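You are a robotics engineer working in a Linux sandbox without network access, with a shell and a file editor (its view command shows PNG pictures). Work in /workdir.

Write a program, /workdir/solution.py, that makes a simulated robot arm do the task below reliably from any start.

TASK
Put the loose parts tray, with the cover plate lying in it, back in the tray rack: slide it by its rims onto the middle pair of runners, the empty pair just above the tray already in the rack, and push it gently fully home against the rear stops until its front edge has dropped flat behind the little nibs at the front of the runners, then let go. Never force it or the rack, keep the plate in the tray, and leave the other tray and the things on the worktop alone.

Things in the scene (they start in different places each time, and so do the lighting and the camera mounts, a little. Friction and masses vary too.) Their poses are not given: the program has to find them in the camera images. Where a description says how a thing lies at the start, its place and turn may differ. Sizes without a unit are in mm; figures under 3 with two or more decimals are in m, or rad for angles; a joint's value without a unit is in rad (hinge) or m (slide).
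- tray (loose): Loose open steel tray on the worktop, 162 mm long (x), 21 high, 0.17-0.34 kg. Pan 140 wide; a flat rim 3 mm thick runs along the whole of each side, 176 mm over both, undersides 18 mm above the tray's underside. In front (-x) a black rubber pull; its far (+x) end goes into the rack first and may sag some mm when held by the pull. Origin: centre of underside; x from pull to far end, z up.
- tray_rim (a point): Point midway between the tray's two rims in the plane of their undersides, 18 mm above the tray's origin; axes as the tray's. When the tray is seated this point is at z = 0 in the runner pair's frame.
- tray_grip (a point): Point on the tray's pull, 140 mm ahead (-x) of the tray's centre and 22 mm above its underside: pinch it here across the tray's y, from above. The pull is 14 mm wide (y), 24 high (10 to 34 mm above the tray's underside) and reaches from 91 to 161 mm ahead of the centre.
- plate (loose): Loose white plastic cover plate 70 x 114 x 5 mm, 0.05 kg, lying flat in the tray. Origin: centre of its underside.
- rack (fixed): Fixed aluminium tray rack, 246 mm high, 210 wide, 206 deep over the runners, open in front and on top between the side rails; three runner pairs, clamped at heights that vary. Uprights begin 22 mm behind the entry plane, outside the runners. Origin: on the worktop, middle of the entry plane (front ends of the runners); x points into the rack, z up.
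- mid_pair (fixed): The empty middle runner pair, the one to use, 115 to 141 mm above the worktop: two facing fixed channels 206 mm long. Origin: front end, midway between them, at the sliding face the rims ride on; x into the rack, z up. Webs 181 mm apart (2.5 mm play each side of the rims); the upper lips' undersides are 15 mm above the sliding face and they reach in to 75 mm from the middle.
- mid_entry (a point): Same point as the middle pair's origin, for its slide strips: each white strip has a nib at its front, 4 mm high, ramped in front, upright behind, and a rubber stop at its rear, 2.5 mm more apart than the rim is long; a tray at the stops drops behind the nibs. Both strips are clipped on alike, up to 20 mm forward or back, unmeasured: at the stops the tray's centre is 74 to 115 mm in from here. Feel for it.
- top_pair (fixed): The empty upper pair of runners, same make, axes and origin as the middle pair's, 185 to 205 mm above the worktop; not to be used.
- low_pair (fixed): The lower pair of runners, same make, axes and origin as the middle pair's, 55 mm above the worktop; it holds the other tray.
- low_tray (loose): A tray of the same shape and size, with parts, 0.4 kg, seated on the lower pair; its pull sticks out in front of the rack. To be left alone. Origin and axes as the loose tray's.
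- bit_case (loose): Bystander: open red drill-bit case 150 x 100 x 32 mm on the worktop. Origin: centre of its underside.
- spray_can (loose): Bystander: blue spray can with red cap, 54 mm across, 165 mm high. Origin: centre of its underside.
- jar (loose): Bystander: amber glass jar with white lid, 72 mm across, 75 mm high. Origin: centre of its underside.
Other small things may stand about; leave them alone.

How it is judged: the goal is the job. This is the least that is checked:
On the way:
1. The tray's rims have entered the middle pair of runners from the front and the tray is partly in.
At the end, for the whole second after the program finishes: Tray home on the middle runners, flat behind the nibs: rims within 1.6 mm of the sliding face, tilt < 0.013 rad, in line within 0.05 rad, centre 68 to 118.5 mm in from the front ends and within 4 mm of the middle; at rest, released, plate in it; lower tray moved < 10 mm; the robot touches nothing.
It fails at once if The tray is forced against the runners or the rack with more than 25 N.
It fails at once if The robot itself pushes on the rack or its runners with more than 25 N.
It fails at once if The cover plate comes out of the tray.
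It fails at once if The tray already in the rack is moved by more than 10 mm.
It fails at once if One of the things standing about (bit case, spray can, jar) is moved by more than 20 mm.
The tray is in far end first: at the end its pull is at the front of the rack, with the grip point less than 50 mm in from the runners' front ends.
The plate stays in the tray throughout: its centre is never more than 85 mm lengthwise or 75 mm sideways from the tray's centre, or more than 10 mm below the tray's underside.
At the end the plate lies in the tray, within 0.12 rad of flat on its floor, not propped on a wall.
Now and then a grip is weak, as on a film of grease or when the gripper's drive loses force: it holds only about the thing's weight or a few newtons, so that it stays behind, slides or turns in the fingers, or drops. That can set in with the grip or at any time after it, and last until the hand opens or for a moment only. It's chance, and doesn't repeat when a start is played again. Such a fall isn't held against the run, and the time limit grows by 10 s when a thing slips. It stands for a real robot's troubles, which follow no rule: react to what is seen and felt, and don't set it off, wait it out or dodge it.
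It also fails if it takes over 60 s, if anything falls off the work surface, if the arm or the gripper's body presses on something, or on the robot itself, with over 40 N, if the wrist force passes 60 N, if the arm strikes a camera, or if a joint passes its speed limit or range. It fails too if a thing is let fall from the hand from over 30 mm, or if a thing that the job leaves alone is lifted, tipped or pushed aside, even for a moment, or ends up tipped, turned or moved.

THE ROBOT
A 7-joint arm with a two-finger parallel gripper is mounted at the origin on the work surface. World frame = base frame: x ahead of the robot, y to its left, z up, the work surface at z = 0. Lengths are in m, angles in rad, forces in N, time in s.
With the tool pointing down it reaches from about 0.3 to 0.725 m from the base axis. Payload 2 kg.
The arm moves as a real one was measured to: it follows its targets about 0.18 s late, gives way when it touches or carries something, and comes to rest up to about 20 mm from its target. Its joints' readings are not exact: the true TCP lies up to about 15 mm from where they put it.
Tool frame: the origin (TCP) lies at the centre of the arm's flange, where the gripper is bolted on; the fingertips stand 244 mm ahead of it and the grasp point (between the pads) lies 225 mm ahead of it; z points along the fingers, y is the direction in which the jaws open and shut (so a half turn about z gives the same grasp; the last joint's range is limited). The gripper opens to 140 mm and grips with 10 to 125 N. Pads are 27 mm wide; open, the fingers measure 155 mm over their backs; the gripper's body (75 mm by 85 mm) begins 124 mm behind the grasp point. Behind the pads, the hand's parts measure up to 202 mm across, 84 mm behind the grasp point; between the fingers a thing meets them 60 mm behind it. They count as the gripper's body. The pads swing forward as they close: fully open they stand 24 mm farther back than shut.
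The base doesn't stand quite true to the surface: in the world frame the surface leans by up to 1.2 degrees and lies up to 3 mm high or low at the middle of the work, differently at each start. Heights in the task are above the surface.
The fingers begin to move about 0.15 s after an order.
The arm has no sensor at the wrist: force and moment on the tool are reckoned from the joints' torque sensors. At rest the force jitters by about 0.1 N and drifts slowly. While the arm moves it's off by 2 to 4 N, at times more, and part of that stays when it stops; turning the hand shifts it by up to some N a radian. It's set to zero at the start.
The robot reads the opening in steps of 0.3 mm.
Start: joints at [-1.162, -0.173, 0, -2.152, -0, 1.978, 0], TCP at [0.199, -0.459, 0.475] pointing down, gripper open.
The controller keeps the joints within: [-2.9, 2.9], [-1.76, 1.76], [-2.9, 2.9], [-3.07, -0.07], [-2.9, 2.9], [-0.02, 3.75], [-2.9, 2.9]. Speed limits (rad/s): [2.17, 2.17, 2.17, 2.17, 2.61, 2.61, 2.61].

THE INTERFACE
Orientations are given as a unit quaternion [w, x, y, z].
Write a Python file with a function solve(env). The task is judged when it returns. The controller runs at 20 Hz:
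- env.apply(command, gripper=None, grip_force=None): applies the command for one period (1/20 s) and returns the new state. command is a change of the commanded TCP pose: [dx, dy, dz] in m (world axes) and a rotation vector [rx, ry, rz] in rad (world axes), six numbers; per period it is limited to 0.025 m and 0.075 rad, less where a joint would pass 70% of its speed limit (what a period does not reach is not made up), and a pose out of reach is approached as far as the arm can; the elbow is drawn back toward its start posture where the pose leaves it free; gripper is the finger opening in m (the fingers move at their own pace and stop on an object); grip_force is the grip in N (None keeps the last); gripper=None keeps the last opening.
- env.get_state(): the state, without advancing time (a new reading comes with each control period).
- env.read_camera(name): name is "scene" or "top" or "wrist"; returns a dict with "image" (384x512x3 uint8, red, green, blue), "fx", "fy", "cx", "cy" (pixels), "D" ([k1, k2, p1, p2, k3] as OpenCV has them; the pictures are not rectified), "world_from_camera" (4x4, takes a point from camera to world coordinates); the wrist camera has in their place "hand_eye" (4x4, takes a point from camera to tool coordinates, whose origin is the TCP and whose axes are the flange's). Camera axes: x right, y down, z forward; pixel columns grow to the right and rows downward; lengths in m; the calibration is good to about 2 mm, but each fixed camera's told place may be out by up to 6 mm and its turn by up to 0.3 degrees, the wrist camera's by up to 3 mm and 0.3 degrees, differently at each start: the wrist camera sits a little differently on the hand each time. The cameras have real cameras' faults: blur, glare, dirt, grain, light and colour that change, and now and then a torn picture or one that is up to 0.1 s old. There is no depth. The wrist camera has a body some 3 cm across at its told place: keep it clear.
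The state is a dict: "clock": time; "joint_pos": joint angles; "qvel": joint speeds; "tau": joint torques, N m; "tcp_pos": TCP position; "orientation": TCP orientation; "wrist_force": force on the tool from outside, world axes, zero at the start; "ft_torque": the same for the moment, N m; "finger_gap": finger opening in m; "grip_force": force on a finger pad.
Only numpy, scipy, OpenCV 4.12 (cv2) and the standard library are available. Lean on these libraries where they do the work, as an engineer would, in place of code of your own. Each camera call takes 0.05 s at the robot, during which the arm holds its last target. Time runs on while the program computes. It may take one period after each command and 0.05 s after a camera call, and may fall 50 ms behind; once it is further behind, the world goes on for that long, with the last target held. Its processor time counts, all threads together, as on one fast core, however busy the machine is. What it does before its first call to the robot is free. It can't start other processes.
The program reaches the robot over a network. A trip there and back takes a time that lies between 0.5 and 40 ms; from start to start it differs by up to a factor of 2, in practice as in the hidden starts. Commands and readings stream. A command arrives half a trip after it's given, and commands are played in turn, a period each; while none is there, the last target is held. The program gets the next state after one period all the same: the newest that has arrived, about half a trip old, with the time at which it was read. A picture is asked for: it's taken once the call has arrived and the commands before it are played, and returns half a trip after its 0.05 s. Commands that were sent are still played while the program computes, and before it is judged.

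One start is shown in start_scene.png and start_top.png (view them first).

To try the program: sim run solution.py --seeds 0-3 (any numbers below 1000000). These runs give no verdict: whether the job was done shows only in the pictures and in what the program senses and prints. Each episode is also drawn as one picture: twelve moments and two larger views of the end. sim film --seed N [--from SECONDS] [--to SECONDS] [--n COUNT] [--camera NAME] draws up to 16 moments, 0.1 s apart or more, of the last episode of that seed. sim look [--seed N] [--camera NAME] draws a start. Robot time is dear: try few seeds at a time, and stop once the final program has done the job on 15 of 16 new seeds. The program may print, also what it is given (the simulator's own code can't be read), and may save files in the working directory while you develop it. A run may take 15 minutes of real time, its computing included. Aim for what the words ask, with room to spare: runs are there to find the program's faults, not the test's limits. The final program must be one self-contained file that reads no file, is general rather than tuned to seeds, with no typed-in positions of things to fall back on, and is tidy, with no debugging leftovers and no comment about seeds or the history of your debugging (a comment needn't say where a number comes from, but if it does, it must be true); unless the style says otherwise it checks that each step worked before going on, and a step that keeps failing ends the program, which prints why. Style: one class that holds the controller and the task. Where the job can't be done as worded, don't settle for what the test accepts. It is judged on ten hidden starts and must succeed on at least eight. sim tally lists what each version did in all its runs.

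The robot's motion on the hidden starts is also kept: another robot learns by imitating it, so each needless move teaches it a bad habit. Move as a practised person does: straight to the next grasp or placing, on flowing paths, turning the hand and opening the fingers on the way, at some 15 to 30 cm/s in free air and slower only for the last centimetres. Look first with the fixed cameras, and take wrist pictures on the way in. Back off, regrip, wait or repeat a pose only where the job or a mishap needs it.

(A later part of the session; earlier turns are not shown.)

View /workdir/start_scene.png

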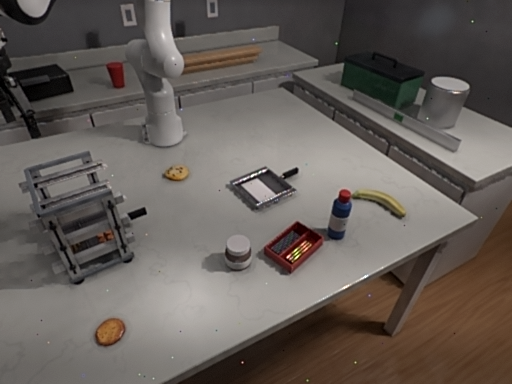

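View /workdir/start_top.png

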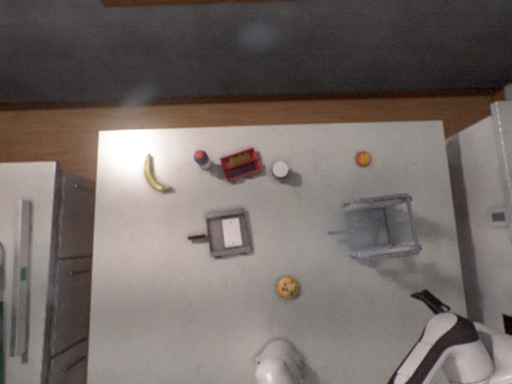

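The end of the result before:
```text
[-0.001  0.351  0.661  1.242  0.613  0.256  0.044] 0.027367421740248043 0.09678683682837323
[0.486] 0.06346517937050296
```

```bash
cd /workdir; cat > dev/armsim.py <<'E'
import numpy as np
from kin import fk
from scipy.spatial.transform import Rotation as Ro
import cv2
q0=np.array([-1.162,-.173,0,-2.152,0,1.978,0]); W=np.array([0,1,1,1,1,1,0.])
KQ=np.array([40,30,50,25,35,25,10.]); DQ=np.array([4,6,5,5,3,2,1.])
X0=np.r_[400,15,37,2,.03,4,1,.55,.7,.45,.7,.6,.55,.27,np.zeros(7)]
class Arm:
    def __init__(s,x):
        s.x=x; s.q=q0.copy(); s.v=np.zeros(7); s.qt=q0.copy(); s.T=fk(q0)[0]; s.fr=np.zeros(7); s.load=None; s.prev=q0.copy(); s.t=0
    def state(s):
        T=fk(s.q)[0]; q=Ro.from_matrix(T[:3,:3]).as_quat()
        return dict(clock=s.t,joint_pos=s.q.copy(),qvel=s.v.copy(),tcp_pos=T[:3,3],orientation=q[[3,0,1,2]])
    def apply(s,c):
        x=s.x; c=np.array(c,float); s.T[:3,3]+=c[:3]; s.T[:3,:3]=cv2.Rodrigues(c[3:])[0]@s.T[:3,:3]; old=s.qt.copy()
        T,J=fk(s.qt); Ji=np.linalg.pinv(J); q=s.qt+x[4]*(np.eye(7)-Ji@J)@(W*(q0-s.qt))
        for k in range(2):
            T,J=fk(q); q=q+Ji@np.r_[s.T[:3,3]-T[:3,3],cv2.Rodrigues(s.T[:3,:3]@T[:3,:3].T)[0].ravel()]
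        s.qt=q; T,J=fk(s.q); dt=.0125
        K=np.diag(KQ)+J.T@(np.repeat(x[:2],3)[:,None]*J); D=np.diag(DQ)+J.T@(np.repeat(x[2:4],3)[:,None]*J)
        M=np.diag([.6,.6,.4,.4,.12,.12,.08])+x[5]*J[:3].T@J[:3]; ext=-x[14:21]
        if s.load is not None: F=np.array([0,0,-s.load[0]]); ext=ext+J.T@np.r_[F,np.cross(T[:3,:3]@s.load[1],F)]
        A=M+dt*D+dt*dt*K; Ai=np.linalg.inv(A); f=x[7:14]*dt
        for k in range(4):
            u=(k+1)/4-x[6]; tg=old+(q-old)*u if u>0 else old+(old-s.prev)*u
            v=Ai@(M@s.v+dt*(K@(tg-s.q)+ext)-s.fr)
            for it in range(3):
                for j in range(7):
                    n=min(max(s.fr[j]+v[j]/Ai[j,j],-f[j]),f[j]); v=v-Ai[:,j]*(n-s.fr[j]); s.fr[j]=n
            s.v=v; s.q=s.q+dt*v
        s.prev=old; s.t+=.05
        return s.state()
E
cat > dev/fitarm.py <<'E'
import sys,os; os.environ['OMP_NUM_THREADS']='1'; sys.path.insert(0,'dev')
from model import *; from armsim import *; import pickle
from scipy.optimize import least_squares
from multiprocessing import Pool
np.set_printoptions(precision=3,suppress=True,linewidth=150)
log,pics=pickle.load(open('data/ex1.pkl','rb')); log=log[:520]
def res(x):
    a=Arm(x); r=[]; p0=log[0][1]; R0=Ro.from_quat(log[0][2]); t=0
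    for s,p,q in log:
        R=Ro.from_quat(q)
        if s['clock']-t>.1: a.apply(np.zeros(6))
        t=s['clock']; z=a.apply(np.r_[p-p0,(R*R0.inv()).as_rotvec()]); p0,R0=p,R
        T=T_of(z);U=T_of(s); r+=[(T-U)[:3,3]*1e3,cv2.Rodrigues(T[:3,:3]@U[:3,:3].T)[0].ravel()*300,(z['joint_pos']-s['joint_pos'])[[2]]*10]
    return np.concatenate(r)
sc=np.r_[100,4,10,.5,.01,2,.3,[.2]*14]
def jac(x):
    with Pool(4) as P: R=P.map(res,[x]+[x+np.eye(21)[i]*sc[i]*.1 for i in range(21)])
    return np.array([(R[i+1]-R[0])/(sc[i]*.1) for i in range(21)]).T
print(res(X0).std())
o=least_squares(res,X0,jac,x_scale=sc,max_nfev=20,loss='soft_l1'); print(o.x,o.fun.std()); np.save('data/arm.npy',o.x)
E
time python3 dev/fitarm.py
```

```text
3.9559810291690773
[361.887  12.657  32.414   1.673   0.039   4.035   1.681   0.738   1.018   0.875   1.031   0.838   0.596   0.472  -0.016  -1.483  -0.436   1.046
  -0.183  -0.083   0.006] 0.6410906538744747

real	2m32.407s
user	7m48.935s
sys	0m1.530s
```

```bash
cd /workdir; cat > dev/vis.py <<'E'
import itertools
from types import SimpleNamespace

import cv2
import numpy as np
from scipy.interpolate import BSpline
from scipy.spatial.transform import Rotation, RotationSpline

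cv2.setNumThreads(0)

# ---------------------------------------------------------------- poses


def pose(x=0.0, y=0.0, z=0.0, roll=0.0, pitch=0.0, yaw=0.0):
    T = np.eye(4)
    T[:3, :3] = Rotation.from_euler("xyz", [roll, pitch, yaw]).as_matrix()
    T[:3, 3] = x, y, z
    return T


def from_vec(v):
    """Pose from a shift and a rotation vector."""
    T = np.eye(4)
    T[:3, :3] = cv2.Rodrigues(np.array(v[3:6], float))[0]
    T[:3, 3] = v[:3]
    return T


def to_vec(T):
    return np.r_[T[:3, 3], Rotation.from_matrix(T[:3, :3]).as_rotvec()]


def inv(T):
    return np.linalg.inv(T)


def place(T, points):
    return np.asarray(points) @ T[:3, :3].T + T[:3, 3]


def heading(T):
    return np.arctan2(T[1, 0], T[0, 0])


# ---------------------------------------------------------------- shapes

# A box is (x0, x1, y0, y1, z0, z1) in mm and a part number. Parts above 0 slide:
# 1 the middle pair and 2 the top pair up and down, 3 the lower tray lengthwise.
SLIDES = np.array([[0, 0, 0], [0, 0, 1], [0, 0, 1], [1, 0, 0]], float)


def both_sides(*boxes):
    return list(boxes) + [(b[0], b[1], -b[3], -b[2], *b[4:]) for b in boxes]


def tray_boxes(part=0, z=0):
    boxes = [(-160.5, -91.5, -6.7, 6.7, 10.3, 33.7), (-81, 81, -70, 70, 0, 2),
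             (-81, -79, -70, 70, 0, 21), (79, 81, -70, 70, 0, 21)]
    boxes += both_sides((-81, 81, 68, 88, 18, 21), (-81, 81, 68, 70, 0, 21))
    return [(*b[:4], b[4] + z, b[5] + z, part) for b in boxes]


def rack_boxes():
    boxes = [(172, 182, -98, 98, 234, 246, 0)]
    boxes += both_sides((22, 48, 93, 101, 15, 234, 0), (152, 178, 93, 101, 15, 234, 0),
                        (22, 178, 93, 103, 234, 246, 0), (15, 185, 93, 104, 5, 15, 0))
    for part, z in ((0, 55), (1, 0), (2, 0)):
        boxes += both_sides((0, 206, 75, 93, z + 15, z + 17, part),
                            (0, 206, 90.5, 93, z - 5, z + 17, part),
                            (0, 206, 75, 93, z - 5, z, part))
    return boxes + tray_boxes(3, 37)


def build_model(boxes, usual, step):
    """Cut the true edges of a union of boxes into pieces about `step` long."""
    boxes = np.array(boxes, float)
    bounds, parts = boxes[:, :6].reshape(-1, 3, 2) / 1000, boxes[:, 6].astype(int)
    shift = SLIDES * np.r_[0, usual][:, None]
    solid = bounds + shift[parts][:, :, None]
    pieces = {}
    for box, part in zip(bounds, parts):
        for axis, i, j in itertools.product(range(3), (0, 1), (0, 1)):
            length = box[axis, 1] - box[axis, 0]
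            if length < 0.012:
                continue
            a, b = (k for k in range(3) if k != axis)
            faces = np.zeros((2, 3))
            faces[0, a], faces[1, b] = 2 * i - 1, 2 * j - 1
            count = max(1, round(length / step))
            for n in range(count):
                p = np.zeros(3)
                p[axis], p[a], p[b] = box[axis, 0] + (n + 0.5) * length / count, box[a, i], box[b, j]
                around = p + shift[part] + 2e-4 * np.array([[1, 1], [1, -1], [-1, 1]]) @ faces
                inside = (around[:, None] > solid[..., 0]) & (around[:, None] < solid[..., 1])
                if not inside.all(2).any():
                    pieces[(*p.round(4), part)] = p, np.eye(3)[axis] * length / count, faces, part
    middle, span, faces, part = map(np.array, zip(*pieces.values()))
    return SimpleNamespace(bounds=bounds, parts=parts, middle=middle, span=span, faces=faces, part=part)


def solid_of(thing):
    return thing.model.bounds + (SLIDES * np.r_[0, thing.shape][:, None])[thing.model.parts][:, :, None]


def hidden(points, eye, solid):
    """Which points have one of the boxes between them and the eye."""
    ray = (eye - points).T.astype(np.float32)
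    ray[np.abs(ray) < 1e-7] = 1e-7
    start = points.T.astype(np.float32)[:, None]
    low = ((solid[..., 0].T + 1e-4).astype(np.float32)[..., None] - start) / ray[:, None]
    high = ((solid[..., 1].T - 1e-4).astype(np.float32)[..., None] - start) / ray[:, None]
    enter, leave = np.minimum(low, high).max(0), np.maximum(low, high).min(0)
    return ((enter < leave) & (leave > 0)).any(0)


# ---------------------------------------------------------------- pictures


def make_view(picture, camera_pose, wrist=False):
    grey = cv2.cvtColor(picture["image"], cv2.COLOR_RGB2GRAY)
    grain = np.median(np.abs(cv2.Laplacian(grey, cv2.CV_16S)[::3, ::3]))
    return SimpleNamespace(lens=picture, pose=camera_pose, wrist=wrist, floor=1.5 + 0.12 * grain,
                           grey=cv2.GaussianBlur(grey.astype(np.float32), (0, 0), 0.6))


def project(view, points):
    """Pixels of points given in the camera's frame."""
    lens = view.lens
    k1, k2, p1, p2, k3 = lens["D"]
    x, y = np.moveaxis(np.clip(points[..., :2] / np.maximum(points[..., 2:], 1e-3), -1.6, 1.6), -1, 0)
    r = x * x + y * y
    gain = 1 + r * (k1 + r * (k2 + r * k3))
    return np.stack([lens["fx"] * (x * gain + 2 * p1 * x * y + p2 * (r + 2 * x * x)) + lens["cx"],
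                     lens["fy"] * (y * gain + 2 * p2 * x * y + p1 * (r + 2 * y * y)) + lens["cy"]], -1)


def sample(image, pixels):
    flat = pixels.reshape(len(pixels), -1, 2).astype(np.float32)
    values = cv2.remap(image, flat, None, cv2.INTER_LINEAR, borderMode=cv2.BORDER_REPLICATE)
    return values.reshape(pixels.shape[:-1] + image.shape[2:])


def find_edges(view, thing, reach, blocker=None):
    """Look across each visible piece of edge for steps in brightness.

    Returns, for each piece, its weight, how it moves (px) with the nine parameters of pose
    and shape, and the offsets (px) and strengths of the best steps within `reach` px.
    """
    model = thing.model
    to_camera = inv(view.pose) @ thing.pose
    eye = inv(to_camera)[:3, 3]
    points = model.middle + (SLIDES * np.r_[0, thing.shape][:, None])[model.part]
    facing = (np.einsum("nij,nj->ni", model.faces, eye - points) > 0).sum(1)
    u, v = project(view, place(to_camera, points)).T
    keep = (facing > 0) & (u > 4) & (u < 507) & (v > 3) & (v < 380)
    if view.wrist:
        keep &= v < 200 + 0.35 * np.maximum(np.abs(u - 256) - 55, 0)
    keep = np.flatnonzero(keep)
    keep = keep[~hidden(points[keep], eye, solid_of(thing))]
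    if blocker is not None:
        other = inv(blocker.pose) @ thing.pose
        keep = keep[~hidden(place(other, points[keep]), place(other, eye), solid_of(blocker) + [-0.002, 0.002])]
    if len(keep) < 8:
        return None
    points = points[keep]
    line = project(view, place(to_camera, points[:, None] + model.span[keep, None] * np.linspace(-0.4, 0.4, 5)[:, None]))
    along = line[:, -1] - line[:, 0]
    length = np.linalg.norm(along, axis=1) + 1e-6
    normal = along[:, ::-1] * [-1, 1] / length[:, None]
    nudged = project(view, place(to_camera, points[:, None] + 1e-4 * np.eye(3)))
    rate = np.einsum("nij,nj->ni", nudged - line[:, 2:3], normal) / 1e-4
    slide = (rate * SLIDES[model.part[keep]]).sum(1, keepdims=True) * (model.part[keep, None] == [1, 2, 3])
    moves = np.c_[rate, np.cross(points - thing.pivot, rate), slide]

    offsets = np.arange(-reach - 1.5, reach + 1.6, 0.5)
    profile = sample(view.grey, line[:, :, None] + normal[:, None, None] * offsets[:, None]).mean(1)
    slope = np.abs(profile[:, 3:] - profile[:, :-3])
    left, centre, right = slope[:, :-2], slope[:, 1:-1], slope[:, 2:]
    height = np.maximum(centre - view.floor, 0) * ((centre > left) & (centre >= right))
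    where = offsets[2:-3] + 0.25 + 0.25 * (right - left) / np.maximum(2 * centre - left - right, 1e-3)
    best = np.argsort(-height, axis=1)[:, :2 + int(reach / 2)]
    height = np.take_along_axis(height, best, 1)
    weight = np.where(facing[keep] == 1, 1.0, 0.35) * np.clip(length / 6, 0, 1)
    return weight, moves, np.take_along_axis(where, best, 1), height / (height + 12)


def search(edges, spread, reach, rng):
    """Cross-entropy search for the change of parameters that lays most pieces on steps."""
    weight, moves, where, strength = edges
    strong = weight > 0.4
    weight, moves, where, strength = weight[strong], moves[strong], where[strong], strength[strong]
    grid = np.arange(-reach - 2, reach + 2.1, 0.5, dtype=np.float32)
    gaps = (grid[:, None, None] - where.T.astype(np.float32)) ** 2
    strength = (strength * weight[:, None]).T.astype(np.float32)
    rows = np.arange(len(weight))
    moves = (2 * moves * spread).T.astype(np.float32)
    tries = rng.standard_normal((1200, len(spread)))
    for blur, kept, jitter in ((1.8, 40, 0.35), (1.4, 20, 0.2), (1.0, 8, 0.1), (0.8, 1, 0)):
        table = (strength * np.exp(gaps / np.float32(-2 * blur ** 2))).max(1)
        cells = np.clip(tries.astype(np.float32) @ moves + np.float32(2 * reach + 4.5), 0, len(grid) - 1)
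        score = table[cells.astype(np.intp), rows].sum(1) - 0.15 * (tries ** 2).sum(1)
        best = tries[np.argsort(-score)[:kept]]
        noise = rng.standard_normal((500, len(spread))) * (rng.random((500, len(spread))) < 0.5)
        tries = np.r_[best, best[rng.integers(kept, size=500)] + 1.4 * jitter * noise]
    return best[0] * spread


def fit(views, thing, spread, reach, blocker=None):
    """Fit a thing's pose and shape to the edges in the views.

    `spread` is the expected error of the nine parameters: shift and turn about the thing's pivot,
    in its own axes, and the places of its sliding parts. The result's `match` tells how well it
    fits (0 to 1), and `info` is the information that the pictures give on the parameters.
    """
    rng = np.random.default_rng(0)
    spread = np.array(spread, float)
    thing = SimpleNamespace(**{**vars(thing), "match": 0.0, "info": np.zeros((9, 9))})
    total = np.zeros(9)
    for span in ((reach, 3) if reach > 3 else (3,)):
        found = [e for e in (find_edges(view, thing, span, blocker) for view in views) if e]
        if not found:
            return thing
        weight, moves, where, strength = edges = [np.concatenate(e) for e in zip(*found)]
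        change = search(edges, spread, span, rng) if span > 3 else np.zeros(9)
        scaled = moves * spread
        for blur in (1.2, 0.9, 0.7, 0.6, 0.6):
            miss = where - (moves @ change)[:, None]
            belief = strength * np.exp(-miss ** 2 / (2 * blur ** 2))
            trust = weight * belief.max(1)
            pull = (belief ** 2 * miss).sum(1) / ((belief ** 2).sum(1) + 1e-9)
            prior = (total + change) / np.maximum(spread, 1e-9)
            change += spread * np.linalg.solve(2 * (scaled.T * trust) @ scaled + np.eye(9),
                                               2 * scaled.T @ (trust * pull) - prior)
        total += change
        thing.pose = thing.pose @ pose(*thing.pivot) @ from_vec(change) @ pose(*-thing.pivot)
        thing.shape = thing.shape + change[6:]
    thing.match = trust.sum() / weight.sum()
    thing.info = 2 * (moves.T * trust) @ moves
    return thing


def plan_view(view, height, cell):
    """The colour picture as a map of the work area at a height, and the map's points."""
    x, y = np.meshgrid(np.arange(0.15, 0.9, cell), np.arange(-0.55, 0.6, cell), indexing="ij")
    points = np.stack([x, y, np.full_like(x, height)], -1)
    return sample(view.lens["image"], project(view, place(inv(view.pose), points))).astype(np.float32), points


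def find_pulls(view, count=5):
    """Poses (x, y, heading) of the bars that look most like a black pull, seen from above."""
    cell = 0.004
    image, points = plan_view(view, 0.05, cell)
    dark = -np.log(image.max(2) + 25)
    a, b = np.mgrid[-11:12, -11:12] * cell
    angles = np.arange(0, np.pi, np.pi / 24)
    scores = []
    for angle in angles:
        along, across = a * np.cos(angle) + b * np.sin(angle), b * np.cos(angle) - a * np.sin(angle)
        bars = [(np.abs(along) < 0.031) * np.exp(-((across - side) / 0.005) ** 2) for side in (0, -0.018, 0.018)]
        bar, left, right = (cv2.filter2D(dark, -1, (k / k.sum()).astype(np.float32)) for k in bars)
        scores.append(bar - np.maximum(left, right))
    score, turn = np.max(scores, 0), np.argmax(scores, 0)
    pulls = []
    for _ in range(count):
        i, j = np.unravel_index(score.argmax(), score.shape)
        pulls.append((points[i, j], angles[turn[i, j]], score[i, j]))
        cv2.circle(score, (int(j), int(i)), 10, -1.0, -1)
    return pulls
E
cat > dev/t1.py <<'E'
import sys,time; sys.path.insert(0,'dev')
from vis import *; from common import load0
import model as M
NS=SimpleNamespace
US=np.array([.128,.195,.094])
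RACK=build_model(rack_boxes(),US,.03); TRAY=build_model(tray_boxes(),US*0,.022); print(len(RACK.middle),len(TRAY.middle))
np.set_printoptions(precision=3,suppress=True,linewidth=170)
ims=[]
for s in range(12):
    d=load0(s); t0=time.process_time()
    V=[make_view(d[c],d[c]['world_from_camera']) for c in('top','scene')]
    pulls=find_pulls(V[0]); t1=time.process_time(); print(s,'t',round(t1-t0,3),[round(float(p[2]),2) for p in pulls],V[0].floor,V[1].floor)
    R=[];T=[]
    for p,a,sc in pulls[:3]:
        for yaw in (a,a-np.pi):
            eye=V[0].pose[:3,3]; at=lambda z:eye+(p-eye)*(z-eye[2])/(p[2]-eye[2])
            R.append(fit(V,NS(model=RACK,pose=pose(*at(.065)[:2],yaw=yaw)@pose(x=.126-.094),shape=US,pivot=np.array([-.03,0,.06])),[.006,.003,.003,.004,.004,.05,.008,.007,.005],7))
            T.append(fit(V,NS(model=TRAY,pose=pose(*at(.028)[:2],yaw=yaw)@pose(x=.126),shape=US*0,pivot=np.array([-.12,0,.02])),[.005,.003,.003,.004,.004,.06,0,0,0],6))
    r=max(R,key=lambda r:r.match); T2=[t for t in T if np.linalg.norm(t.pose[:2,3]-place(r.pose,[.09,0,0])[:2])>.12]; t=max(T2,key=lambda r:r.match)
    print('  R',np.array([x.match for x in R]),'T',np.array([x.match for x in T]),round(time.process_time()-t1,3))
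    g=place(t.pose,[-.14,0,0]); print('  rack',r.pose[:3,3],round(heading(r.pose),2),r.shape,'grip',g,round(heading(t.pose),2),'r=%.3f'%np.hypot(*g[:2]),'far in rack',place(inv(r.pose)@t.pose,[.081,0,0])[:2])
    row=[]
    for v,c,crop in zip(V,('top','scene'),((170,130,250,170),(30,110,330,204))):
        z=2.4 if c=='top' else 2
        im=M.overlay(d[c],inv(r.pose)@v.pose,(solid_of(r)*1e3).reshape(-1,6),z)
        row.append(M.overlay(d[c],inv(t.pose)@v.pose,(solid_of(t)*1e3).reshape(-1,6),z,crop,im)[:406])
    ims.append(np.hstack(row))
cv2.imwrite('pics/o.png',np.vstack([np.hstack(ims[i:i+2]) for i in range(0,12,2)])[...,::-1])
E
python3 dev/t1.py
```

View /workdir/pics/o.png

```text
576 124
0 t 1.668 [0.68, 0.58, 0.53, 0.42, 0.42] 1.74 2.2199999999999998
  R [0.045 0.307 0.062 0.108 0.041 0.051] T [0.153 0.297 0.156 0.329 0.049 0.081] 1.857
  rack [ 0.452 -0.068  0.007] -1.79 [0.139 0.201 0.092] grip [ 0.651  0.284 -0.002] -1.65 r=0.710 far in rack [-0.168  0.148]
1 t 1.565 [0.77, 0.46, 0.41, 0.41, 0.39] 1.74 1.98
  R [0.092 0.314 0.042 0.065 0.032 0.136] T [0.116 0.322 0.065 0.116 0.115 0.414] 1.074
  rack [ 0.565 -0.162 -0.005] -1.54 [0.134 0.201 0.092] grip [ 0.378  0.282 -0.004] -1.31 r=0.471 far in rack [-0.234 -0.123]
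2 t 1.549 [0.83, 0.78, 0.63, 0.6, 0.51] 2.34 1.98
  R [0.038 0.125 0.04  0.33  0.104 0.066] T [0.085 0.372 0.09  0.294 0.134 0.078] 1.219
  rack [ 0.429 -0.251 -0.006] -1.76 [0.128 0.192 0.098] grip [0.477 0.356 0.005] -1.2 r=0.595 far in rack [-0.417  0.052]
3 t 1.319 [0.63, 0.56, 0.41, 0.38, 0.33] 1.74 1.98
  R [0.048 0.055 0.094 0.368 0.104 0.093] T [0.016 0.062 0.174 0.233 0.153 0.115] 1.114
  rack [ 0.605 -0.126 -0.006] -1.35 [0.122 0.194 0.093] grip [ 0.604 -0.107 -0.002] 1.81 r=0.614 far in rack [-0.24  -0.003]
4 t 1.301 [0.72, 0.47, 0.45, 0.43, 0.38] 1.74 1.98
  R [0.079 0.327 0.066 0.082 0.029 0.132] T [0.107 0.28  0.102 0.102 0.103 0.424] 1.189
  rack [ 0.682 -0.031  0.004] -1.76 [0.139 0.206 0.095] grip [0.501 0.222 0.006] -1.6 r=0.548 far in rack [ 0.003 -0.189]
5 t 1.75 [0.74, 0.5, 0.45, 0.4, 0.39] 1.74 2.34
  R [0.044 0.35  0.056 0.106 0.085 0.087] T [0.103 0.293 0.102 0.269 0.157 0.12 ] 1.285
  rack [ 0.497 -0.218 -0.008] -1.66 [0.132 0.204 0.092] grip [0.588 0.282 0.   ] -1.38 r=0.652 far in rack [-0.292  0.108]
6 t 1.624 [0.78, 0.71, 0.68, 0.54, 0.53] 2.34 2.1
  R [0.134 0.342 0.048 0.153 0.066 0.128] T [0.246 0.262 0.096 0.459 0.125 0.145] 2.075
  rack [ 0.642 -0.075 -0.   ] -1.6 [0.118 0.203 0.094] grip [ 0.579  0.227 -0.   ] -1.55 r=0.622 far in rack [-0.079 -0.061]
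7 t 1.845 [0.86, 0.72, 0.62, 0.61, 0.49] 1.74 1.98
  R [0.096 0.327 0.037 0.103 0.025 0.063] T [0.112 0.259 0.096 0.423 0.015 0.068] 1.891
  rack [ 0.637 -0.122 -0.   ] -1.69 [0.123 0.195 0.094] grip [0.43  0.302 0.004] -1.56 r=0.526 far in rack [-0.179 -0.227]
8 t 1.636 [0.68, 0.63, 0.63, 0.44, 0.4] 1.74 1.98
  R [0.049 0.329 0.061 0.138 0.056 0.053] T [0.092 0.296 0.066 0.415 0.053 0.067] 1.294
  rack [ 0.515 -0.135 -0.007] -1.4 [0.121 0.202 0.094] grip [ 0.554  0.364 -0.002] -1.84 r=0.663 far in rack [-0.286  0.029]
9 t 1.669 [0.7, 0.63, 0.55, 0.53, 0.44] 2.58 1.98
  R [0.062 0.378 0.045 0.099 0.05  0.15 ] T [0.133 0.274 0.056 0.091 0.081 0.399] 1.163
  rack [ 0.598 -0.119  0.006] -1.41 [0.129 0.205 0.096] grip [0.589 0.327 0.005] -1.22 r=0.674 far in rack [-0.225  0.104]
10 t 1.569 [0.85, 0.82, 0.54, 0.52, 0.47] 1.74 1.98
  R [0.053 0.325 0.055 0.13  0.072 0.054] T [0.099 0.275 0.113 0.428 0.119 0.093] 1.233
  rack [ 0.609 -0.24  -0.003] -1.73 [0.136 0.202 0.093] grip [0.51  0.395 0.003] -1.73 r=0.645 far in rack [-0.391 -0.198]
11 t 1.298 [0.5, 0.45, 0.44, 0.36, 0.36] 1.74 1.98
  R [0.032 0.075 0.048 0.341 0.059 0.103] T [0.034 0.064 0.166 0.352 0.109 0.38 ] 1.094
  rack [ 0.423 -0.009 -0.005] -1.78 [0.124 0.188 0.094] grip [ 0.554  0.29  -0.006] -1.48 r=0.625 far in rack [-0.109  0.131]
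```

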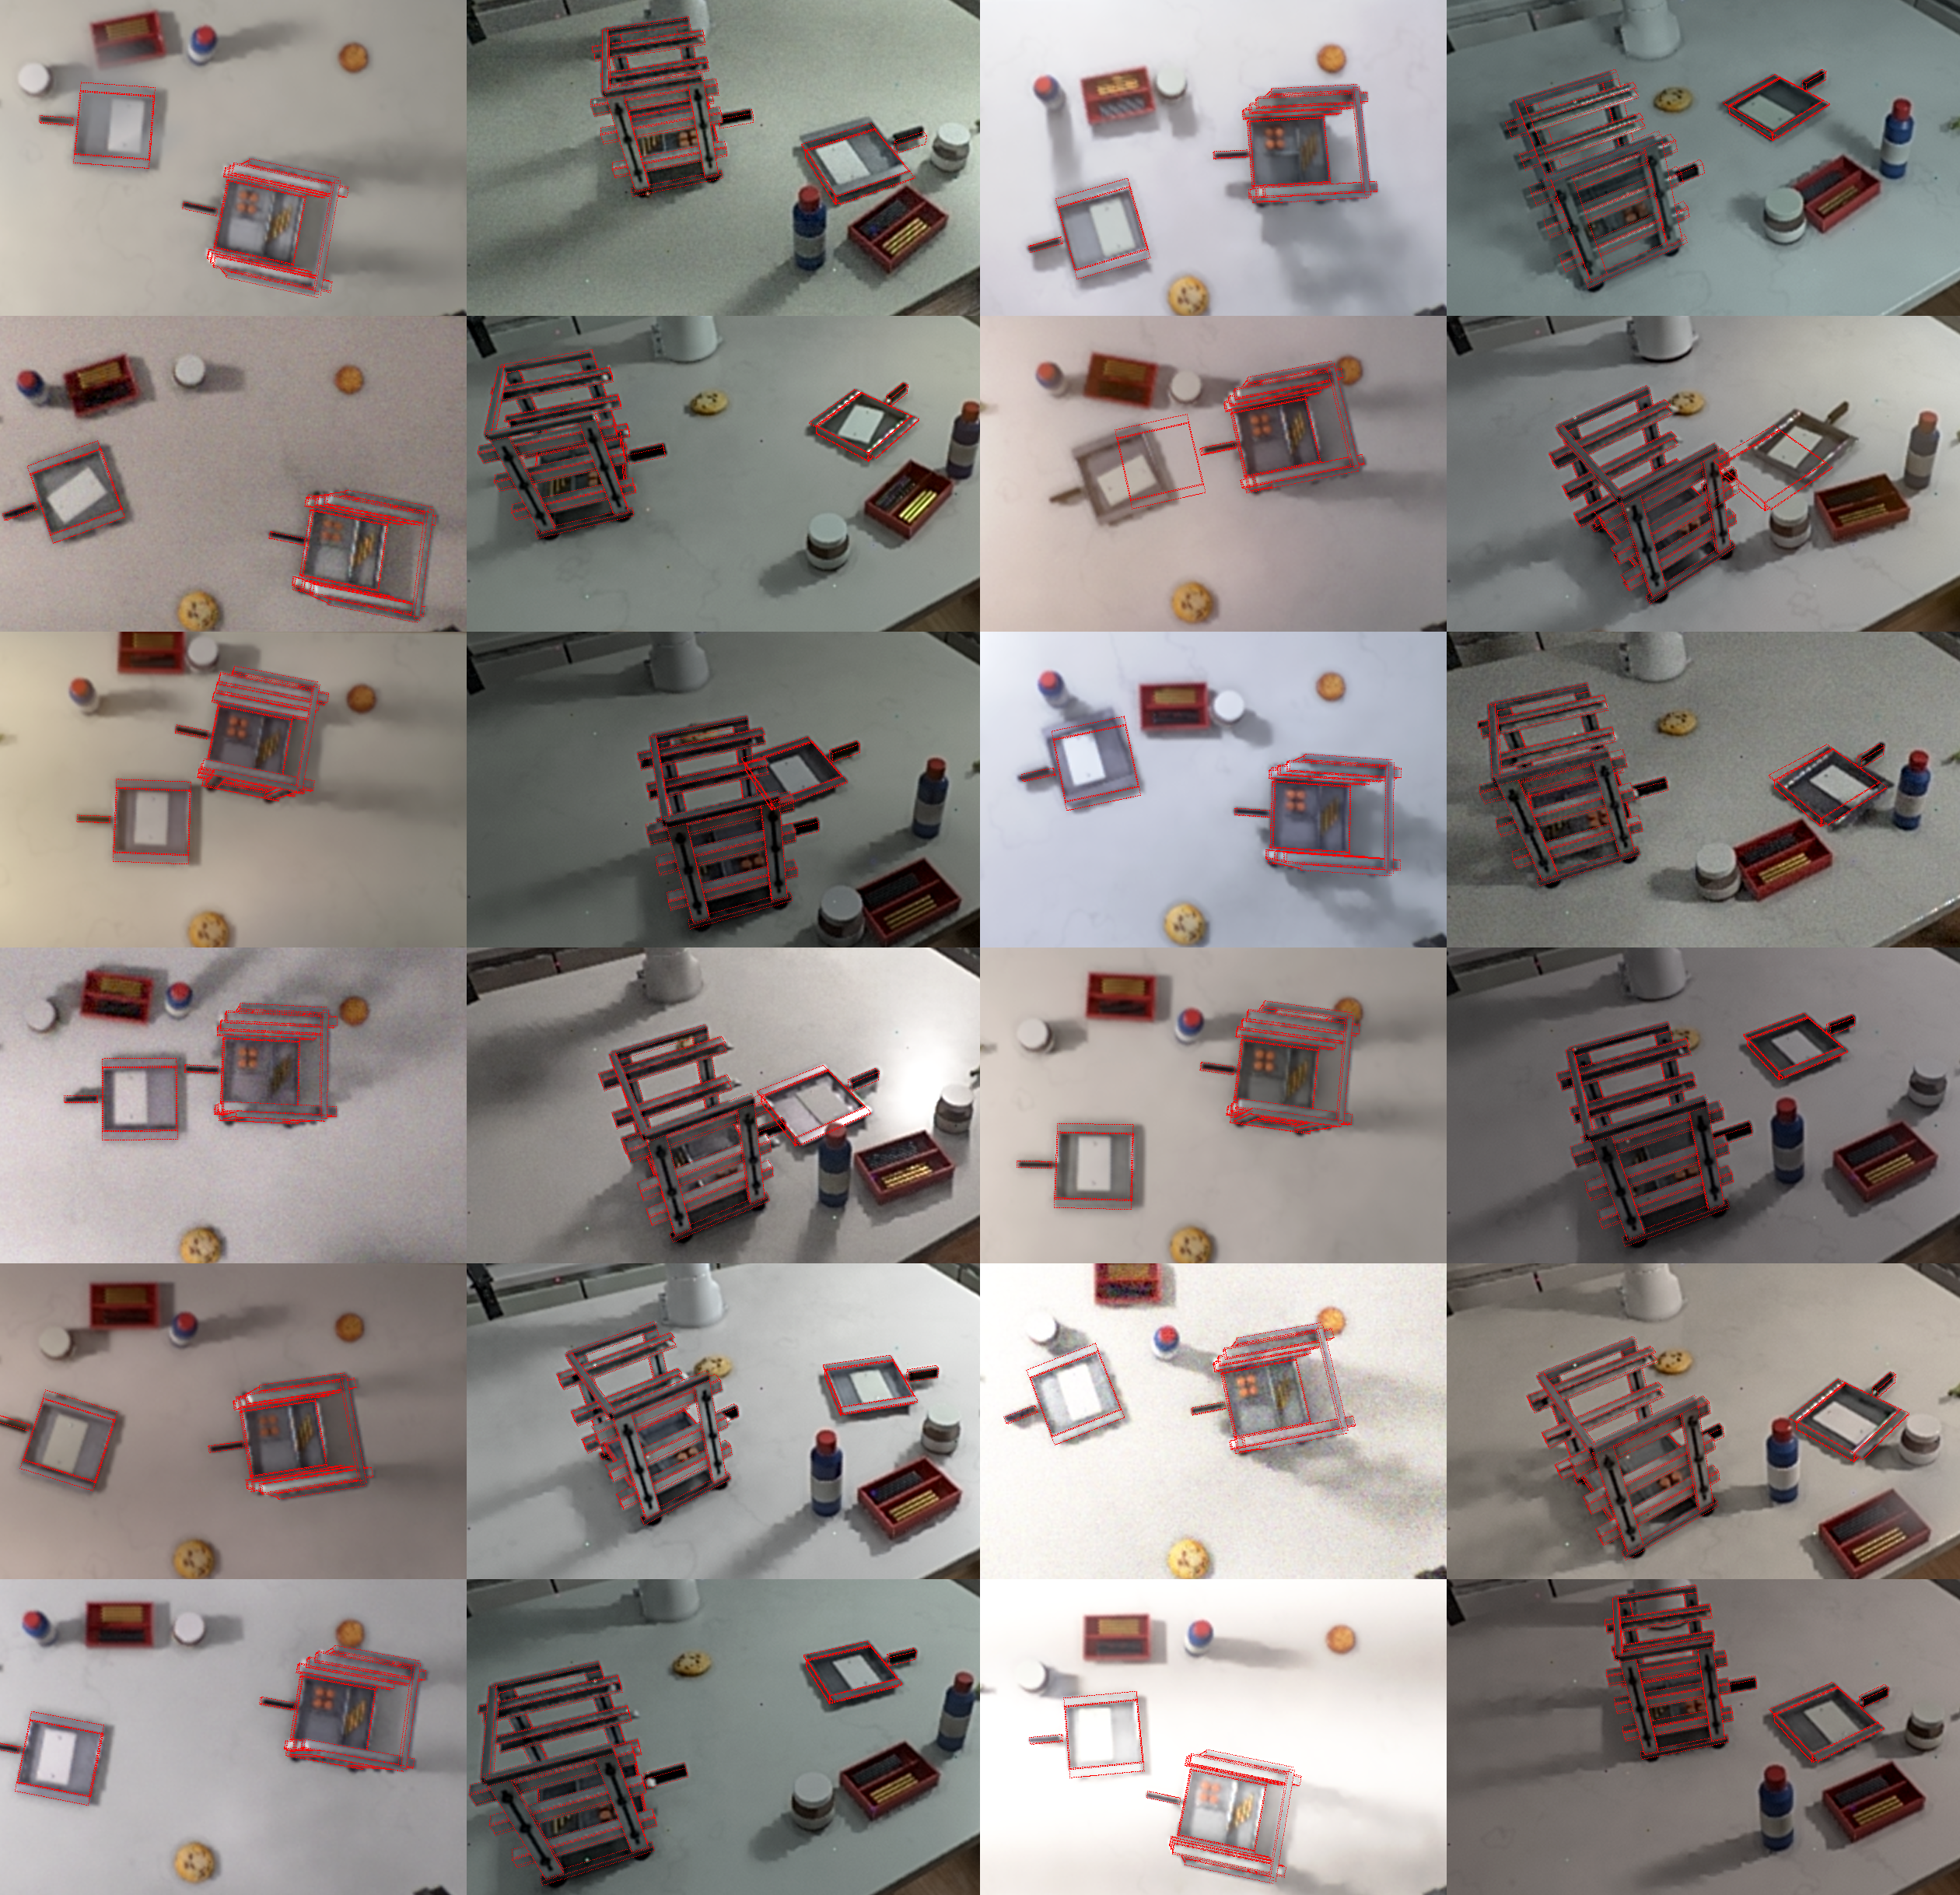

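```bash
cd /workdir; python3 - <<'E'
s=open('dev/vis.py').read()
s=s[:s.index('def plan_view')]+'''def plan_view(view, image, height):
    """An image of the view redrawn as a map of the work area at a height."""
    points = np.dstack([PLAN, np.full(PLAN.shape[:2], height)])
    return sample(image, project(view, place(inv(view.pose), points)))


def candidates(views, outline, count):
    """The flat poses at which an outline, {height: lines along x or y}, lies best on edges."""
    angles = np.arange(-36, 36) * np.pi / 36
    margin = 50
    rows, columns = PLAN.shape[:2]
    score = np.zeros((len(angles), rows, columns), np.float32)
    for height, lines in outline.items():
        plans = [plan_view(view, view.grey, height) for view in views]
        slopes = [(cv2.Sobel(p, -1, 0, 1, scale=0.25), cv2.Sobel(p, -1, 1, 0, scale=0.25)) for p in plans]
        maps = []
        for angle in angles[:36]:
            c, s = float(np.cos(angle)), float(np.sin(angle))
            steps = [np.maximum(np.abs(gy * c - gx * s) - np.abs(gx * c + gy * s), 0) for gx, gy in slopes]
            strength = cv2.blur(sum(step / (step + 10) for step in steps), (3, 3))
            maps.append(cv2.copyMakeBorder(strength, *[margin] * 4, cv2.BORDER_CONSTANT))
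        for x0, x1, y0, y1, pieces in lines:
            points = np.linspace([x0, y0], [x1, y1], 2 * pieces + 1)[1::2] / 1000 / CELL
            for k, angle in enumerate(angles):
                c, s = np.cos(angle), np.sin(angle)
                for i, j in (points @ [[c, s], [-s, c]] + margin + 0.5).astype(int):
                    score[k] += maps[(k + 18 * (x0 == x1)) % 36][i:i + rows, j:j + columns]
    best, poses = score.max(0), []
    for _ in range(count):
        i, j = np.unravel_index(best.argmax(), best.shape)
        poses.append(pose(*PLAN[i, j], yaw=angles[score[:, i, j].argmax()]))
        cv2.circle(best, (int(j), int(i)), 6, 0.0, -1)
    return poses
'''
s=s.replace('''def build_model''','''# Lines (x0, x1, y0, y1 in mm, and a weight) by height, for the first search in the fixed pictures.
TRAY_OUTLINE = {0.024: [(-81, -81, -80, 80, 4), (81, 81, -80, 80, 4)] + both_sides(
    (-81, 81, 88, 88, 4), (-81, 81, 68, 68, 2), (-161, -91, 8, 8, 5))}
RACK_OUTLINE = {0.062: [(13, 13, -70, 70, 4), (175, 175, -70, 70, 3)] + both_sides((-67, 3, 8, 8, 5)),
                0.244: [(172, 172, -90, 90, 4), (182, 182, -98, 98, 5)] + both_sides(
                    (22, 178, 104, 104, 5), (22, 170, 93, 93, 2))}
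CELL = 0.005
PLAN = np.dstack(np.meshgrid(np.arange(0.2, 0.85, CELL), np.arange(-0.5, 0.55, CELL), indexing="ij"))


def build_model''')
s=s.replace("np.clip(tries.astype(np.float32) @ moves +","np.clip(cv2.gemm(tries.astype(np.float32), moves, 1, None, 0) +")
open('dev/vis.py','w').write(s)
s=open('dev/t1.py').read()
a=s.index('    pulls=');b=s.index('    r=max')
s=s[:a]+'''    CR=candidates(V,RACK_OUTLINE,3);CT=candidates(V,TRAY_OUTLINE,3); t1=time.process_time(); print(s,'t',round(t1-t0,3))
    R=[fit(V,NS(model=RACK,pose=p,shape=US,pivot=np.array([.09,0,.12])),[.004,.004,.003,.004,.004,.03,.008,.007,.003],6) for p in CR]
    T=[fit(V,NS(model=TRAY,pose=p,shape=US*0,pivot=np.array([-.03,0,.02])),[.004,.004,.003,.004,.004,.04,0,0,0],5) for p in CT]
'''+s[b:]
s=s.replace("    row=[]","""    from kin import fk
    o=[]
    for L in (0,15,20,25,30,35,40,45):
        G=t.pose@pose(-.14,0,.022,pitch=-np.radians(L))@np.diag([-1,1,-1,1.])@pose(z=-.233); q=np.array([.6,.5,0,-1.6,-.3,2,-.8])
        for k in range(150):
            F,J=fk(q); Ji=J.T@np.linalg.inv(J@J.T+1e-4*np.eye(6)); q=q+.5*Ji@np.r_[(G-F)[:3,3],to_vec(G@inv(F))[3:]]-.1*(np.eye(7)-Ji@J)@(q*[0,0,1,0,1,0,0])
        o.append(q[3])
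    print('  q4',np.array(o)); row=[]""")
open('dev/t1.py','w').write(s)
E
python3 dev/t1.py;  OMP_NUM_THREADS=1 python3 dev/t1.py | head -5
```

```text
576 124
0 t 0.393
  R [0.31  0.295 0.101] T [0.317 0.316 0.17 ] 0.271
  rack [ 0.452 -0.067  0.005] -1.79 [0.142 0.204 0.092] grip [0.635 0.287 0.003] -1.66 r=0.697 far in rack [-0.167  0.13 ]
  q4 [-1.588 -1.295 -1.163 -0.996 -0.742 -0.317 -0.717 -0.923]
1 t 0.268
  R [0.288 0.193 0.245] T [0.434 0.321 0.295] 0.144
  rack [ 0.565 -0.154 -0.006] -1.55 [0.135 0.202 0.097] grip [ 0.378  0.283 -0.001] -1.3 r=0.472 far in rack [-0.227 -0.123]
  q4 [-2.491 -2.348 -2.289 -2.227 -2.162 -2.093 -2.022 -1.947]
2 t 0.308
  R [0.327 0.251 0.222] T [0.387 0.242 0.216] 0.242
  rack [ 0.428 -0.251 -0.006] -1.75 [0.128 0.192 0.091] grip [0.477 0.355 0.005] -1.2 r=0.595 far in rack [-0.417  0.054]
  q4 [-2.049 -1.923 -1.87  -1.811 -1.747 -1.678 -1.603 -1.522]
3 t 0.309
  R [0.367 0.175 0.246] T [0.402 0.208 0.295] 0.267
  rack [ 0.605 -0.127 -0.006] -1.35 [0.122 0.194 0.093] grip [ 0.488  0.243 -0.002] -1.17 r=0.545 far in rack [-0.169  0.005]
  q4 [-2.241 -2.187 -2.156 -2.12  -2.08  -2.036 -1.989 -1.937]
4 t 0.164
  R [0.316 0.229 0.246] T [0.424 0.275 0.28 ] 0.133
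  rack [ 0.682 -0.031  0.003] -1.76 [0.123 0.207 0.095] grip [0.501 0.222 0.006] -1.59 r=0.548 far in rack [ 0.003 -0.189]
  q4 [-2.225 -2.054 -1.986 -1.913 -1.836 -1.754 -1.666 -1.573]
5 t 0.171
  R [0.349 0.14  0.182] T [0.371 0.291 0.241] 0.205
  rack [ 0.497 -0.218 -0.008] -1.65 [0.132 0.204 0.092] grip [0.587 0.286 0.002] -1.25 r=0.653 far in rack [-0.306  0.133]
  q4 [-1.807 -1.722 -1.681 -1.634 -1.581 -1.522 -1.456 -1.383]
6 t 0.275
  R [0.343 0.253 0.226] T [0.457 0.22  0.278] 0.252
  rack [ 0.642 -0.075  0.001] -1.6 [0.117 0.203 0.094] grip [ 0.578  0.227 -0.   ] -1.54 r=0.621 far in rack [-0.079 -0.061]
  q4 [-1.943 -1.783 -1.716 -1.643 -1.563 -1.476 -1.379 -1.271]
7 t 0.168
  R [0.326 0.225 0.243] T [0.423 0.357 0.294] 0.14
  rack [ 0.637 -0.122 -0.   ] -1.68 [0.123 0.195 0.094] grip [0.431 0.302 0.004] -1.56 r=0.526 far in rack [-0.179 -0.227]
  q4 [-2.307 -2.096 -2.015 -1.929 -1.838 -1.742 -1.64  -1.531]
8 t 0.174
  R [0.324 0.314 0.19 ] T [0.437 0.468 0.349] 0.147
  rack [ 0.516 -0.135 -0.006] -1.4 [0.12  0.201 0.097] grip [ 0.548  0.368 -0.009] -1.87 r=0.660 far in rack [-0.293  0.018]
  q4 [-1.774 -1.387 -1.214 -0.99  -0.466 -0.243 -1.    -0.308]
9 t 0.17
  R [0.378 0.251 0.149] T [0.336 0.287 0.29 ] 0.14
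  rack [ 0.598 -0.119  0.006] -1.41 [0.129 0.205 0.094] grip [ 0.58   0.331 -0.004] -1.26 r=0.667 far in rack [-0.228  0.087]
  q4 [-1.74  -1.621 -1.568 -1.507 -1.438 -1.361 -1.274 -1.174]
10 t 0.224
  R [0.322 0.146 0.229] T [0.428 0.393 0.405] 0.143
  rack [ 0.61  -0.24  -0.003] -1.72 [0.136 0.201 0.093] grip [0.51  0.396 0.003] -1.74 r=0.645 far in rack [-0.392 -0.199]
  q4 [-1.838 -1.49  -1.343 -1.167 -0.935 -0.438 -0.261 -0.916]
11 t 0.204
  R [0.342 0.286 0.235] T [0.361 0.35  0.361] 0.141
  rack [ 0.422 -0.01  -0.005] -1.78 [0.124 0.188 0.094] grip [ 0.555  0.289 -0.005] -1.47 r=0.625 far in rack [-0.108  0.134]
  q4 [-1.927 -1.752 -1.68  -1.601 -1.513 -1.417 -1.31  -1.187]
576 124
0 t 0.183
  R [0.31  0.295 0.101] T [0.317 0.316 0.17 ] 0.142
  rack [ 0.452 -0.067  0.005] -1.79 [0.142 0.204 0.092] grip [0.635 0.287 0.003] -1.66 r=0.697 far in rack [-0.167  0.13 ]
  q4 [-1.588 -1.295 -1.163 -0.996 -0.742 -0.317 -0.717 -0.923]
```

```bash
cd /workdir; cat > dev/t2.py <<'E'
import sys,time,pickle; sys.path.insert(0,'dev')
from vis import *; import model as M; from kin import fk
from scipy.optimize import least_squares
NS=SimpleNamespace
US=np.array([.128,.195,.094]); RACK=build_model(rack_boxes(),US,.022)
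np.set_printoptions(precision=2,suppress=True,linewidth=170)
log,pics=pickle.load(open('data/ex1.pkl','rb')); Tw=pickle.load(open('data/rack1.pkl','rb'))
ids=[1,3,4,5,6,7,8,9,10,11,12,13,14]; F={}
for i in ids:
    t0=time.process_time(); v=make_view(pics[i],M.T_of(pics[i]['state'])@pics[i]['hand_eye'],True)
    r=fit([v],NS(model=RACK,pose=Tw@pose(.004,-.005,.003),shape=US,pivot=np.array([.03,0,.13])),[.006,.006,.006,.008,.008,.012,.008,.007,.004],12); t1=time.process_time()-t0
    r=fit([v],r,[.003,.003,.003,.008,.008,.012,.003,.003,.002],3)
    print(i,round(r.match,2),to_vec(inv(Tw@pose(z=.136))@r.pose@pose(z=r.shape[0]))*1e3,r.shape*1e3,round(t1,3),np.sqrt(np.diag(np.linalg.inv(r.info+np.eye(9))))*1e3)
    r.shape=np.array([.136,.2025,.0933]); r=fit([v],r,[.003,.003,.003,.008,.008,.012,0,0,0],4)
    F[i]=inv(v.pose)@r.pose@pose(.03,0,.13)
for sq,sc in ((1e-6,1e-6),(1e-6,1),(.006,1)):
    def res(x):
        r=[to_vec(inv(Tw@pose(.03,0,.13)@from_vec(x[:6]))@fk(pics[i]['state']['joint_pos']+x[6:13])[0]@pics[i]['hand_eye']@from_vec(x[13:])@F[i])*[1e3,1e3,1e3,300,300,300] for i in ids]
        return np.r_[np.concatenate(r),x[6:13]/sq*.6,x[13:16]/.002/sc*.6,x[16:]/.003/sc*.6]
    o=least_squares(res,np.zeros(19),x_scale=1e-3); r=o.fun[:6*len(ids)].reshape(-1,6); print(o.x*1e3,r.std(0))
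print(r)
E
OMP_NUM_THREADS=1 python3 dev/t2.py
```

```text
1 0.5 [ 1.56  4.65  7.45  6.95  0.2  -3.91] [135.32 201.93  94.09] 0.054 [0.75 0.29 0.98 2.67 4.87 2.8  0.93 1.07 0.88]
3 0.48 [-0.07  3.84  5.4  -0.6  -3.21 -1.05] [134.86 194.56  92.79] 0.028 [0.49 0.22 0.78 2.97 9.18 2.46 1.05 1.46 0.69]
4 0.45 [0.75 1.89 5.44 3.43 6.6  0.05] [135.68 202.44  93.32] 0.039 [0.35 0.13 0.73 2.1  3.74 1.59 0.77 0.89 0.52]
5 0.42 [ -1.34   5.07 -13.91   4.03  -2.43   5.69] [116.58 202.45  93.06] 0.051 [0.44 0.16 0.38 1.76 2.08 1.89 0.49 0.4  0.64]
6 0.47 [-2.22  5.98  7.42  5.42  0.21  4.89] [136.16 201.91  93.78] 0.059 [0.57 0.16 0.31 1.74 2.08 2.01 0.41 0.37 0.74]
7 0.4 [-5.01  2.61  0.91 -1.78  1.42  4.47] [135.62 199.07  93.19] 0.045 [0.46 0.2  0.55 1.46 2.77 1.86 0.46 0.61 0.58]
8 0.48 [-3.29  0.14  0.83  2.01  1.53  2.35] [135.83 202.31  93.97] 0.044 [0.31 0.14 0.49 1.85 2.66 1.39 0.5  0.52 0.56]
9 0.43 [ 3.02  2.72  6.87 -0.11 -5.63 -3.85] [136.45 202.99  93.97] 0.046 [0.37 0.13 0.62 1.67 3.24 1.49 0.63 0.69 0.59]
10 0.48 [ 4.06 -0.29  6.4  -3.37  2.5  -6.05] [137.98 203.47  94.98] 0.045 [0.33 0.15 0.48 1.88 3.84 1.58 0.97 0.65 0.64]
11 0.49 [ 5.73 -3.88  1.5  -8.56 -5.48 -9.15] [136.23 202.42  93.73] 0.045 [0.35 0.15 0.52 1.78 4.01 1.52 1.07 0.73 0.83]
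12 0.52 [ 2.56 -4.6   2.51 -8.58 -3.03 -5.69] [137.18 203.02  89.27] 0.035 [0.46 0.21 0.7  2.13 5.03 1.86 1.25 0.84 1.05]
13 0.48 [ 0.2  -4.57 -3.52 -6.08  1.49 -5.37] [135.85 202.25  94.63] 0.042 [0.33 0.31 0.56 1.97 3.67 2.17 0.58 0.5  0.74]
14 0.35 [ -3.16  -7.58   0.01 -16.44   0.32  -3.83] [130.96 195.35  97.27] 0.037 [0.23 0.34 0.43 1.83 2.68 2.1  0.45 0.44 0.99]
[ 0.28  0.69  3.02 -0.28 -2.06 -1.79 -0.    0.    0.   -0.    0.    0.    0.    0.   -0.    0.   -0.    0.    0.  ] [3.22 3.73 3.9  1.53 0.8  1.55]
[ 2.39 -3.03 -2.26 -2.56 -1.1  -3.52  0.    0.    0.   -0.    0.    0.    0.    3.81 -0.12  5.42 -1.75  2.86  0.97] [1.75 3.14 4.05 1.65 0.81 1.39]
[-6.44 -0.98 -1.26 -2.11 12.31 -1.46 -0.    1.99  8.73 -0.14 19.42  0.22 -0.47  1.58 -2.01  0.82  1.49 -1.13 -0.69] [0.37 0.35 0.79 0.45 0.75 0.48]
[[-0.41  0.03 -0.32  0.26 -0.5   0.12]
 [-0.89  0.13  0.51 -0.78 -0.77 -0.2 ]
 [ 0.08 -0.37  0.43  0.74  1.58 -0.09]
 [ 0.21 -0.21  0.37 -0.06 -0.24  0.78]
 [ 0.19 -0.27  0.86 -0.32  0.82  0.33]
 [ 0.15 -0.55 -1.2   0.47 -0.8   1.04]
 [-0.1  -0.19 -1.45  0.84 -0.41  0.22]
 [ 0.29 -0.02  1.54 -0.29  1.29 -0.69]
 [ 0.1   0.24  0.11 -0.45  0.36  0.06]
 [ 0.6   0.63 -0.12  0.03 -0.37 -0.52]
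 [-0.42  0.64  0.33 -0.33 -0.07 -0.3 ]
 [-0.1   0.22 -0.69 -0.12 -0.32 -0.27]
 [ 0.3  -0.29 -0.37  0.02 -0.55 -0.47]]
```

```bash
cd /workdir; cat > dev/ctl.py <<'E'
import sys,os; os.environ['OMP_NUM_THREADS']='1'; sys.path.insert(0,'dev')
from vis import *; from armsim import Arm,KQ,q0; from kin import fk,plot
from multiprocessing import Pool
X=np.load('data/arm.npy'); FR=np.array([.75,1,.85,1,.8,.6,.45])
def err(A,B): return np.r_[(A-B)[:3,3],cv2.Rodrigues(A[:3,:3]@B[:3,:3].T)[0].ravel()]
def add(T,v):
    T=T.copy(); T[:3,3]+=v[:3]; T[:3,:3]=cv2.Rodrigues(v[3:].copy())[0]@T[:3,:3]; return T
def run(seed,kp,ki,kpr,kir,ff,kd,dl,tr=False):
    rng=np.random.default_rng(seed); x=X.copy(); x[7:14]*=rng.uniform(.7,1.3,7); x[6]=rng.uniform(.6,1.5); x[14:]*=rng.uniform(-1,1,7)
    a=Arm(x); s=a.state(); L=np.radians(rng.uniform(20,35)); H=pose(-.221,0,.004,pitch=-L)@np.diag([-1,1,-1,1.])@pose(z=-.23)
    rack=pose(rng.uniform(.42,.62),rng.uniform(-.25,-.03),.135,yaw=-1.57+rng.uniform(-.2,.2)); tray=pose(rng.uniform(.4,.58),.08,.018,yaw=-1.57+rng.uniform(-.2,.3))
    refs=[]; T0=fk(q0)[0]
    def seg(A,B,n,smooth=True):
        for u in np.arange(1,n+1)/n: refs.append(add(A,err(B,A)*(u*u*(3-2*u) if smooth else u)))
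    seg(T0,tray@pose(z=.1)@H,80); seg(tray@pose(z=.1)@H,tray@H,25); seg(tray@H,tray@H,12); n0=len(refs)
    seg(tray@H,rack@pose(-.05)@H,40); 
    for k in range(40): refs.append(rack@pose(-.05+.002*k)@H)
    n1=len(refs)-40
    for k in range(40): refs.append(rack@pose(.03+.003*k)@H)
    cmd=T0.copy(); model=T0.copy(); hist=[T0,T0]; I=np.zeros(6); sg=np.zeros(7); out=[]; Hi=inv(H); C=[]
    for k,ref in enumerate(refs):
        if k==n0+3: a.load=(rng.uniform(2.2,3.8),(Hi@[-.081,0,0,1])[:3])
        T,J=fk(s['joint_pos']); model=add(model,err(hist[-2],model)*.4)
        e=err(model@Hi,T@Hi); arm=(T@Hi-T)[:3,3]
        Ji=np.linalg.pinv(J); ef=err(model,T)
        want=Ji@(err(ref,hist[-1])+kd*.05*ef)+.05*(s['qvel']-Ji@J@s['qvel'])
        sg=np.clip(sg+np.clip(want/dl,-.6,.6),-1,1)
        K=np.diag(KQ)+J.T@(np.repeat([400,15],3)[:,None]*J)
        I+=.05*np.repeat([ki,kir],3)*e; c=I+np.repeat([kp,kpr],3)*e; c[:3]-=np.cross(c[3:],arm)
        goal=add(ref,c+ff*J@np.linalg.solve(K,FR*sg)); d=err(goal,cmd); cmd=goal; hist.append(ref)
        s=a.apply(d); out.append(np.r_[rack[:3,:3].T@e[:3],rack[:3,:3].T@e[3:]]); C.append(d)
    out=np.array(out)*1e3
    if tr: return out[n0-30:]
    return np.r_[np.abs(out[n1+12:n1+40,1:]).max(0),np.abs(out[n1+40:,[1,2,5]]).max(0),np.abs(out[n0-6]).max(),np.std(np.diff(C,axis=0)[n1:,:3])*1e3]
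if __name__=='__main__':
  np.set_printoptions(precision=1,suppress=True,linewidth=170)
  with Pool(4) as P:
    for g in [(0,2,0,2,0,0,1),(.7,4,.3,2,0,0,1),(1,6,1,4,0,0,1),(.7,4,.3,2,.8,0,.003),(.7,4,.3,2,.8,3,.003),(.7,4,.5,3,.8,3,.003),(1,6,.7,3,.8,3,.003),(1,6,.7,3,.8,6,.003),(1,6,.7,3,.8,3,.006),(1.3,7,1,4,.7,4,.004),(1,5,1,4,.9,4,.004)]:
        r=np.array(P.starmap(run,[(s,*g) for s in range(12)])); print(g,r.mean(0),r.max(0)[:2])
E
python3 dev/ctl.py
```

```text
(0, 2, 0, 2, 0, 0, 1) [ 4.1  2.6 10.7  7.   8.9  0.7  0.4  1.3  6.4  0.1] [9.  4.9]
(0.7, 4, 0.3, 2, 0, 0, 1) [ 3.3  1.8 10.5  5.7  9.1  0.7  0.3  2.   7.3  0.2] [6.5 3.5]
(1, 6, 1, 4, 0, 0, 1) [ 6.4  4.7 10.4  7.3 15.2  7.3  6.1 16.5  7.8  2.8] [31.9 19.4]
(0.7, 4, 0.3, 2, 0.8, 0, 0.003) [1.5 0.8 3.6 3.1 3.9 0.7 0.3 0.9 3.8 0.3] [3.2 2.1]
(0.7, 4, 0.3, 2, 0.8, 3, 0.003) [1.5 1.1 3.7 3.3 4.  0.8 0.3 1.  3.7 0.4] [2.5 2.6]
(0.7, 4, 0.5, 3, 0.8, 3, 0.003) [1.3 1.1 3.3 3.2 3.5 0.7 0.3 0.9 3.1 0.4] [2.  1.9]
(1, 6, 0.7, 3, 0.8, 3, 0.003) [ 49.   52.  200.5 120.  143.5 247.4 185.4 441.1   9.  187. ] [412.  463.1]
(1, 6, 0.7, 3, 0.8, 6, 0.003) [216.7 206.5 483.8 422.2 493.8 334.  232.4 798.3  10.7 286.8] [1328.8 1267. ]
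(1, 6, 0.7, 3, 0.8, 3, 0.006) [166.3 124.8 319.6 326.6 251.7 280.7 196.7 570.9   9.4 227.1] [ 985.8 1159.3]
(1.3, 7, 1, 4, 0.7, 4, 0.004) [ 562.3  503.5 1334.2 1210.8 1332.2  784.   685.1 1533.6  364.  1055.1] [1637.5 1199.8]
(1, 5, 1, 4, 0.9, 4, 0.004) [2.5 2.  4.  3.2 5.  1.9 2.  3.9 4.7 0.8] [7.5 7.2]
```

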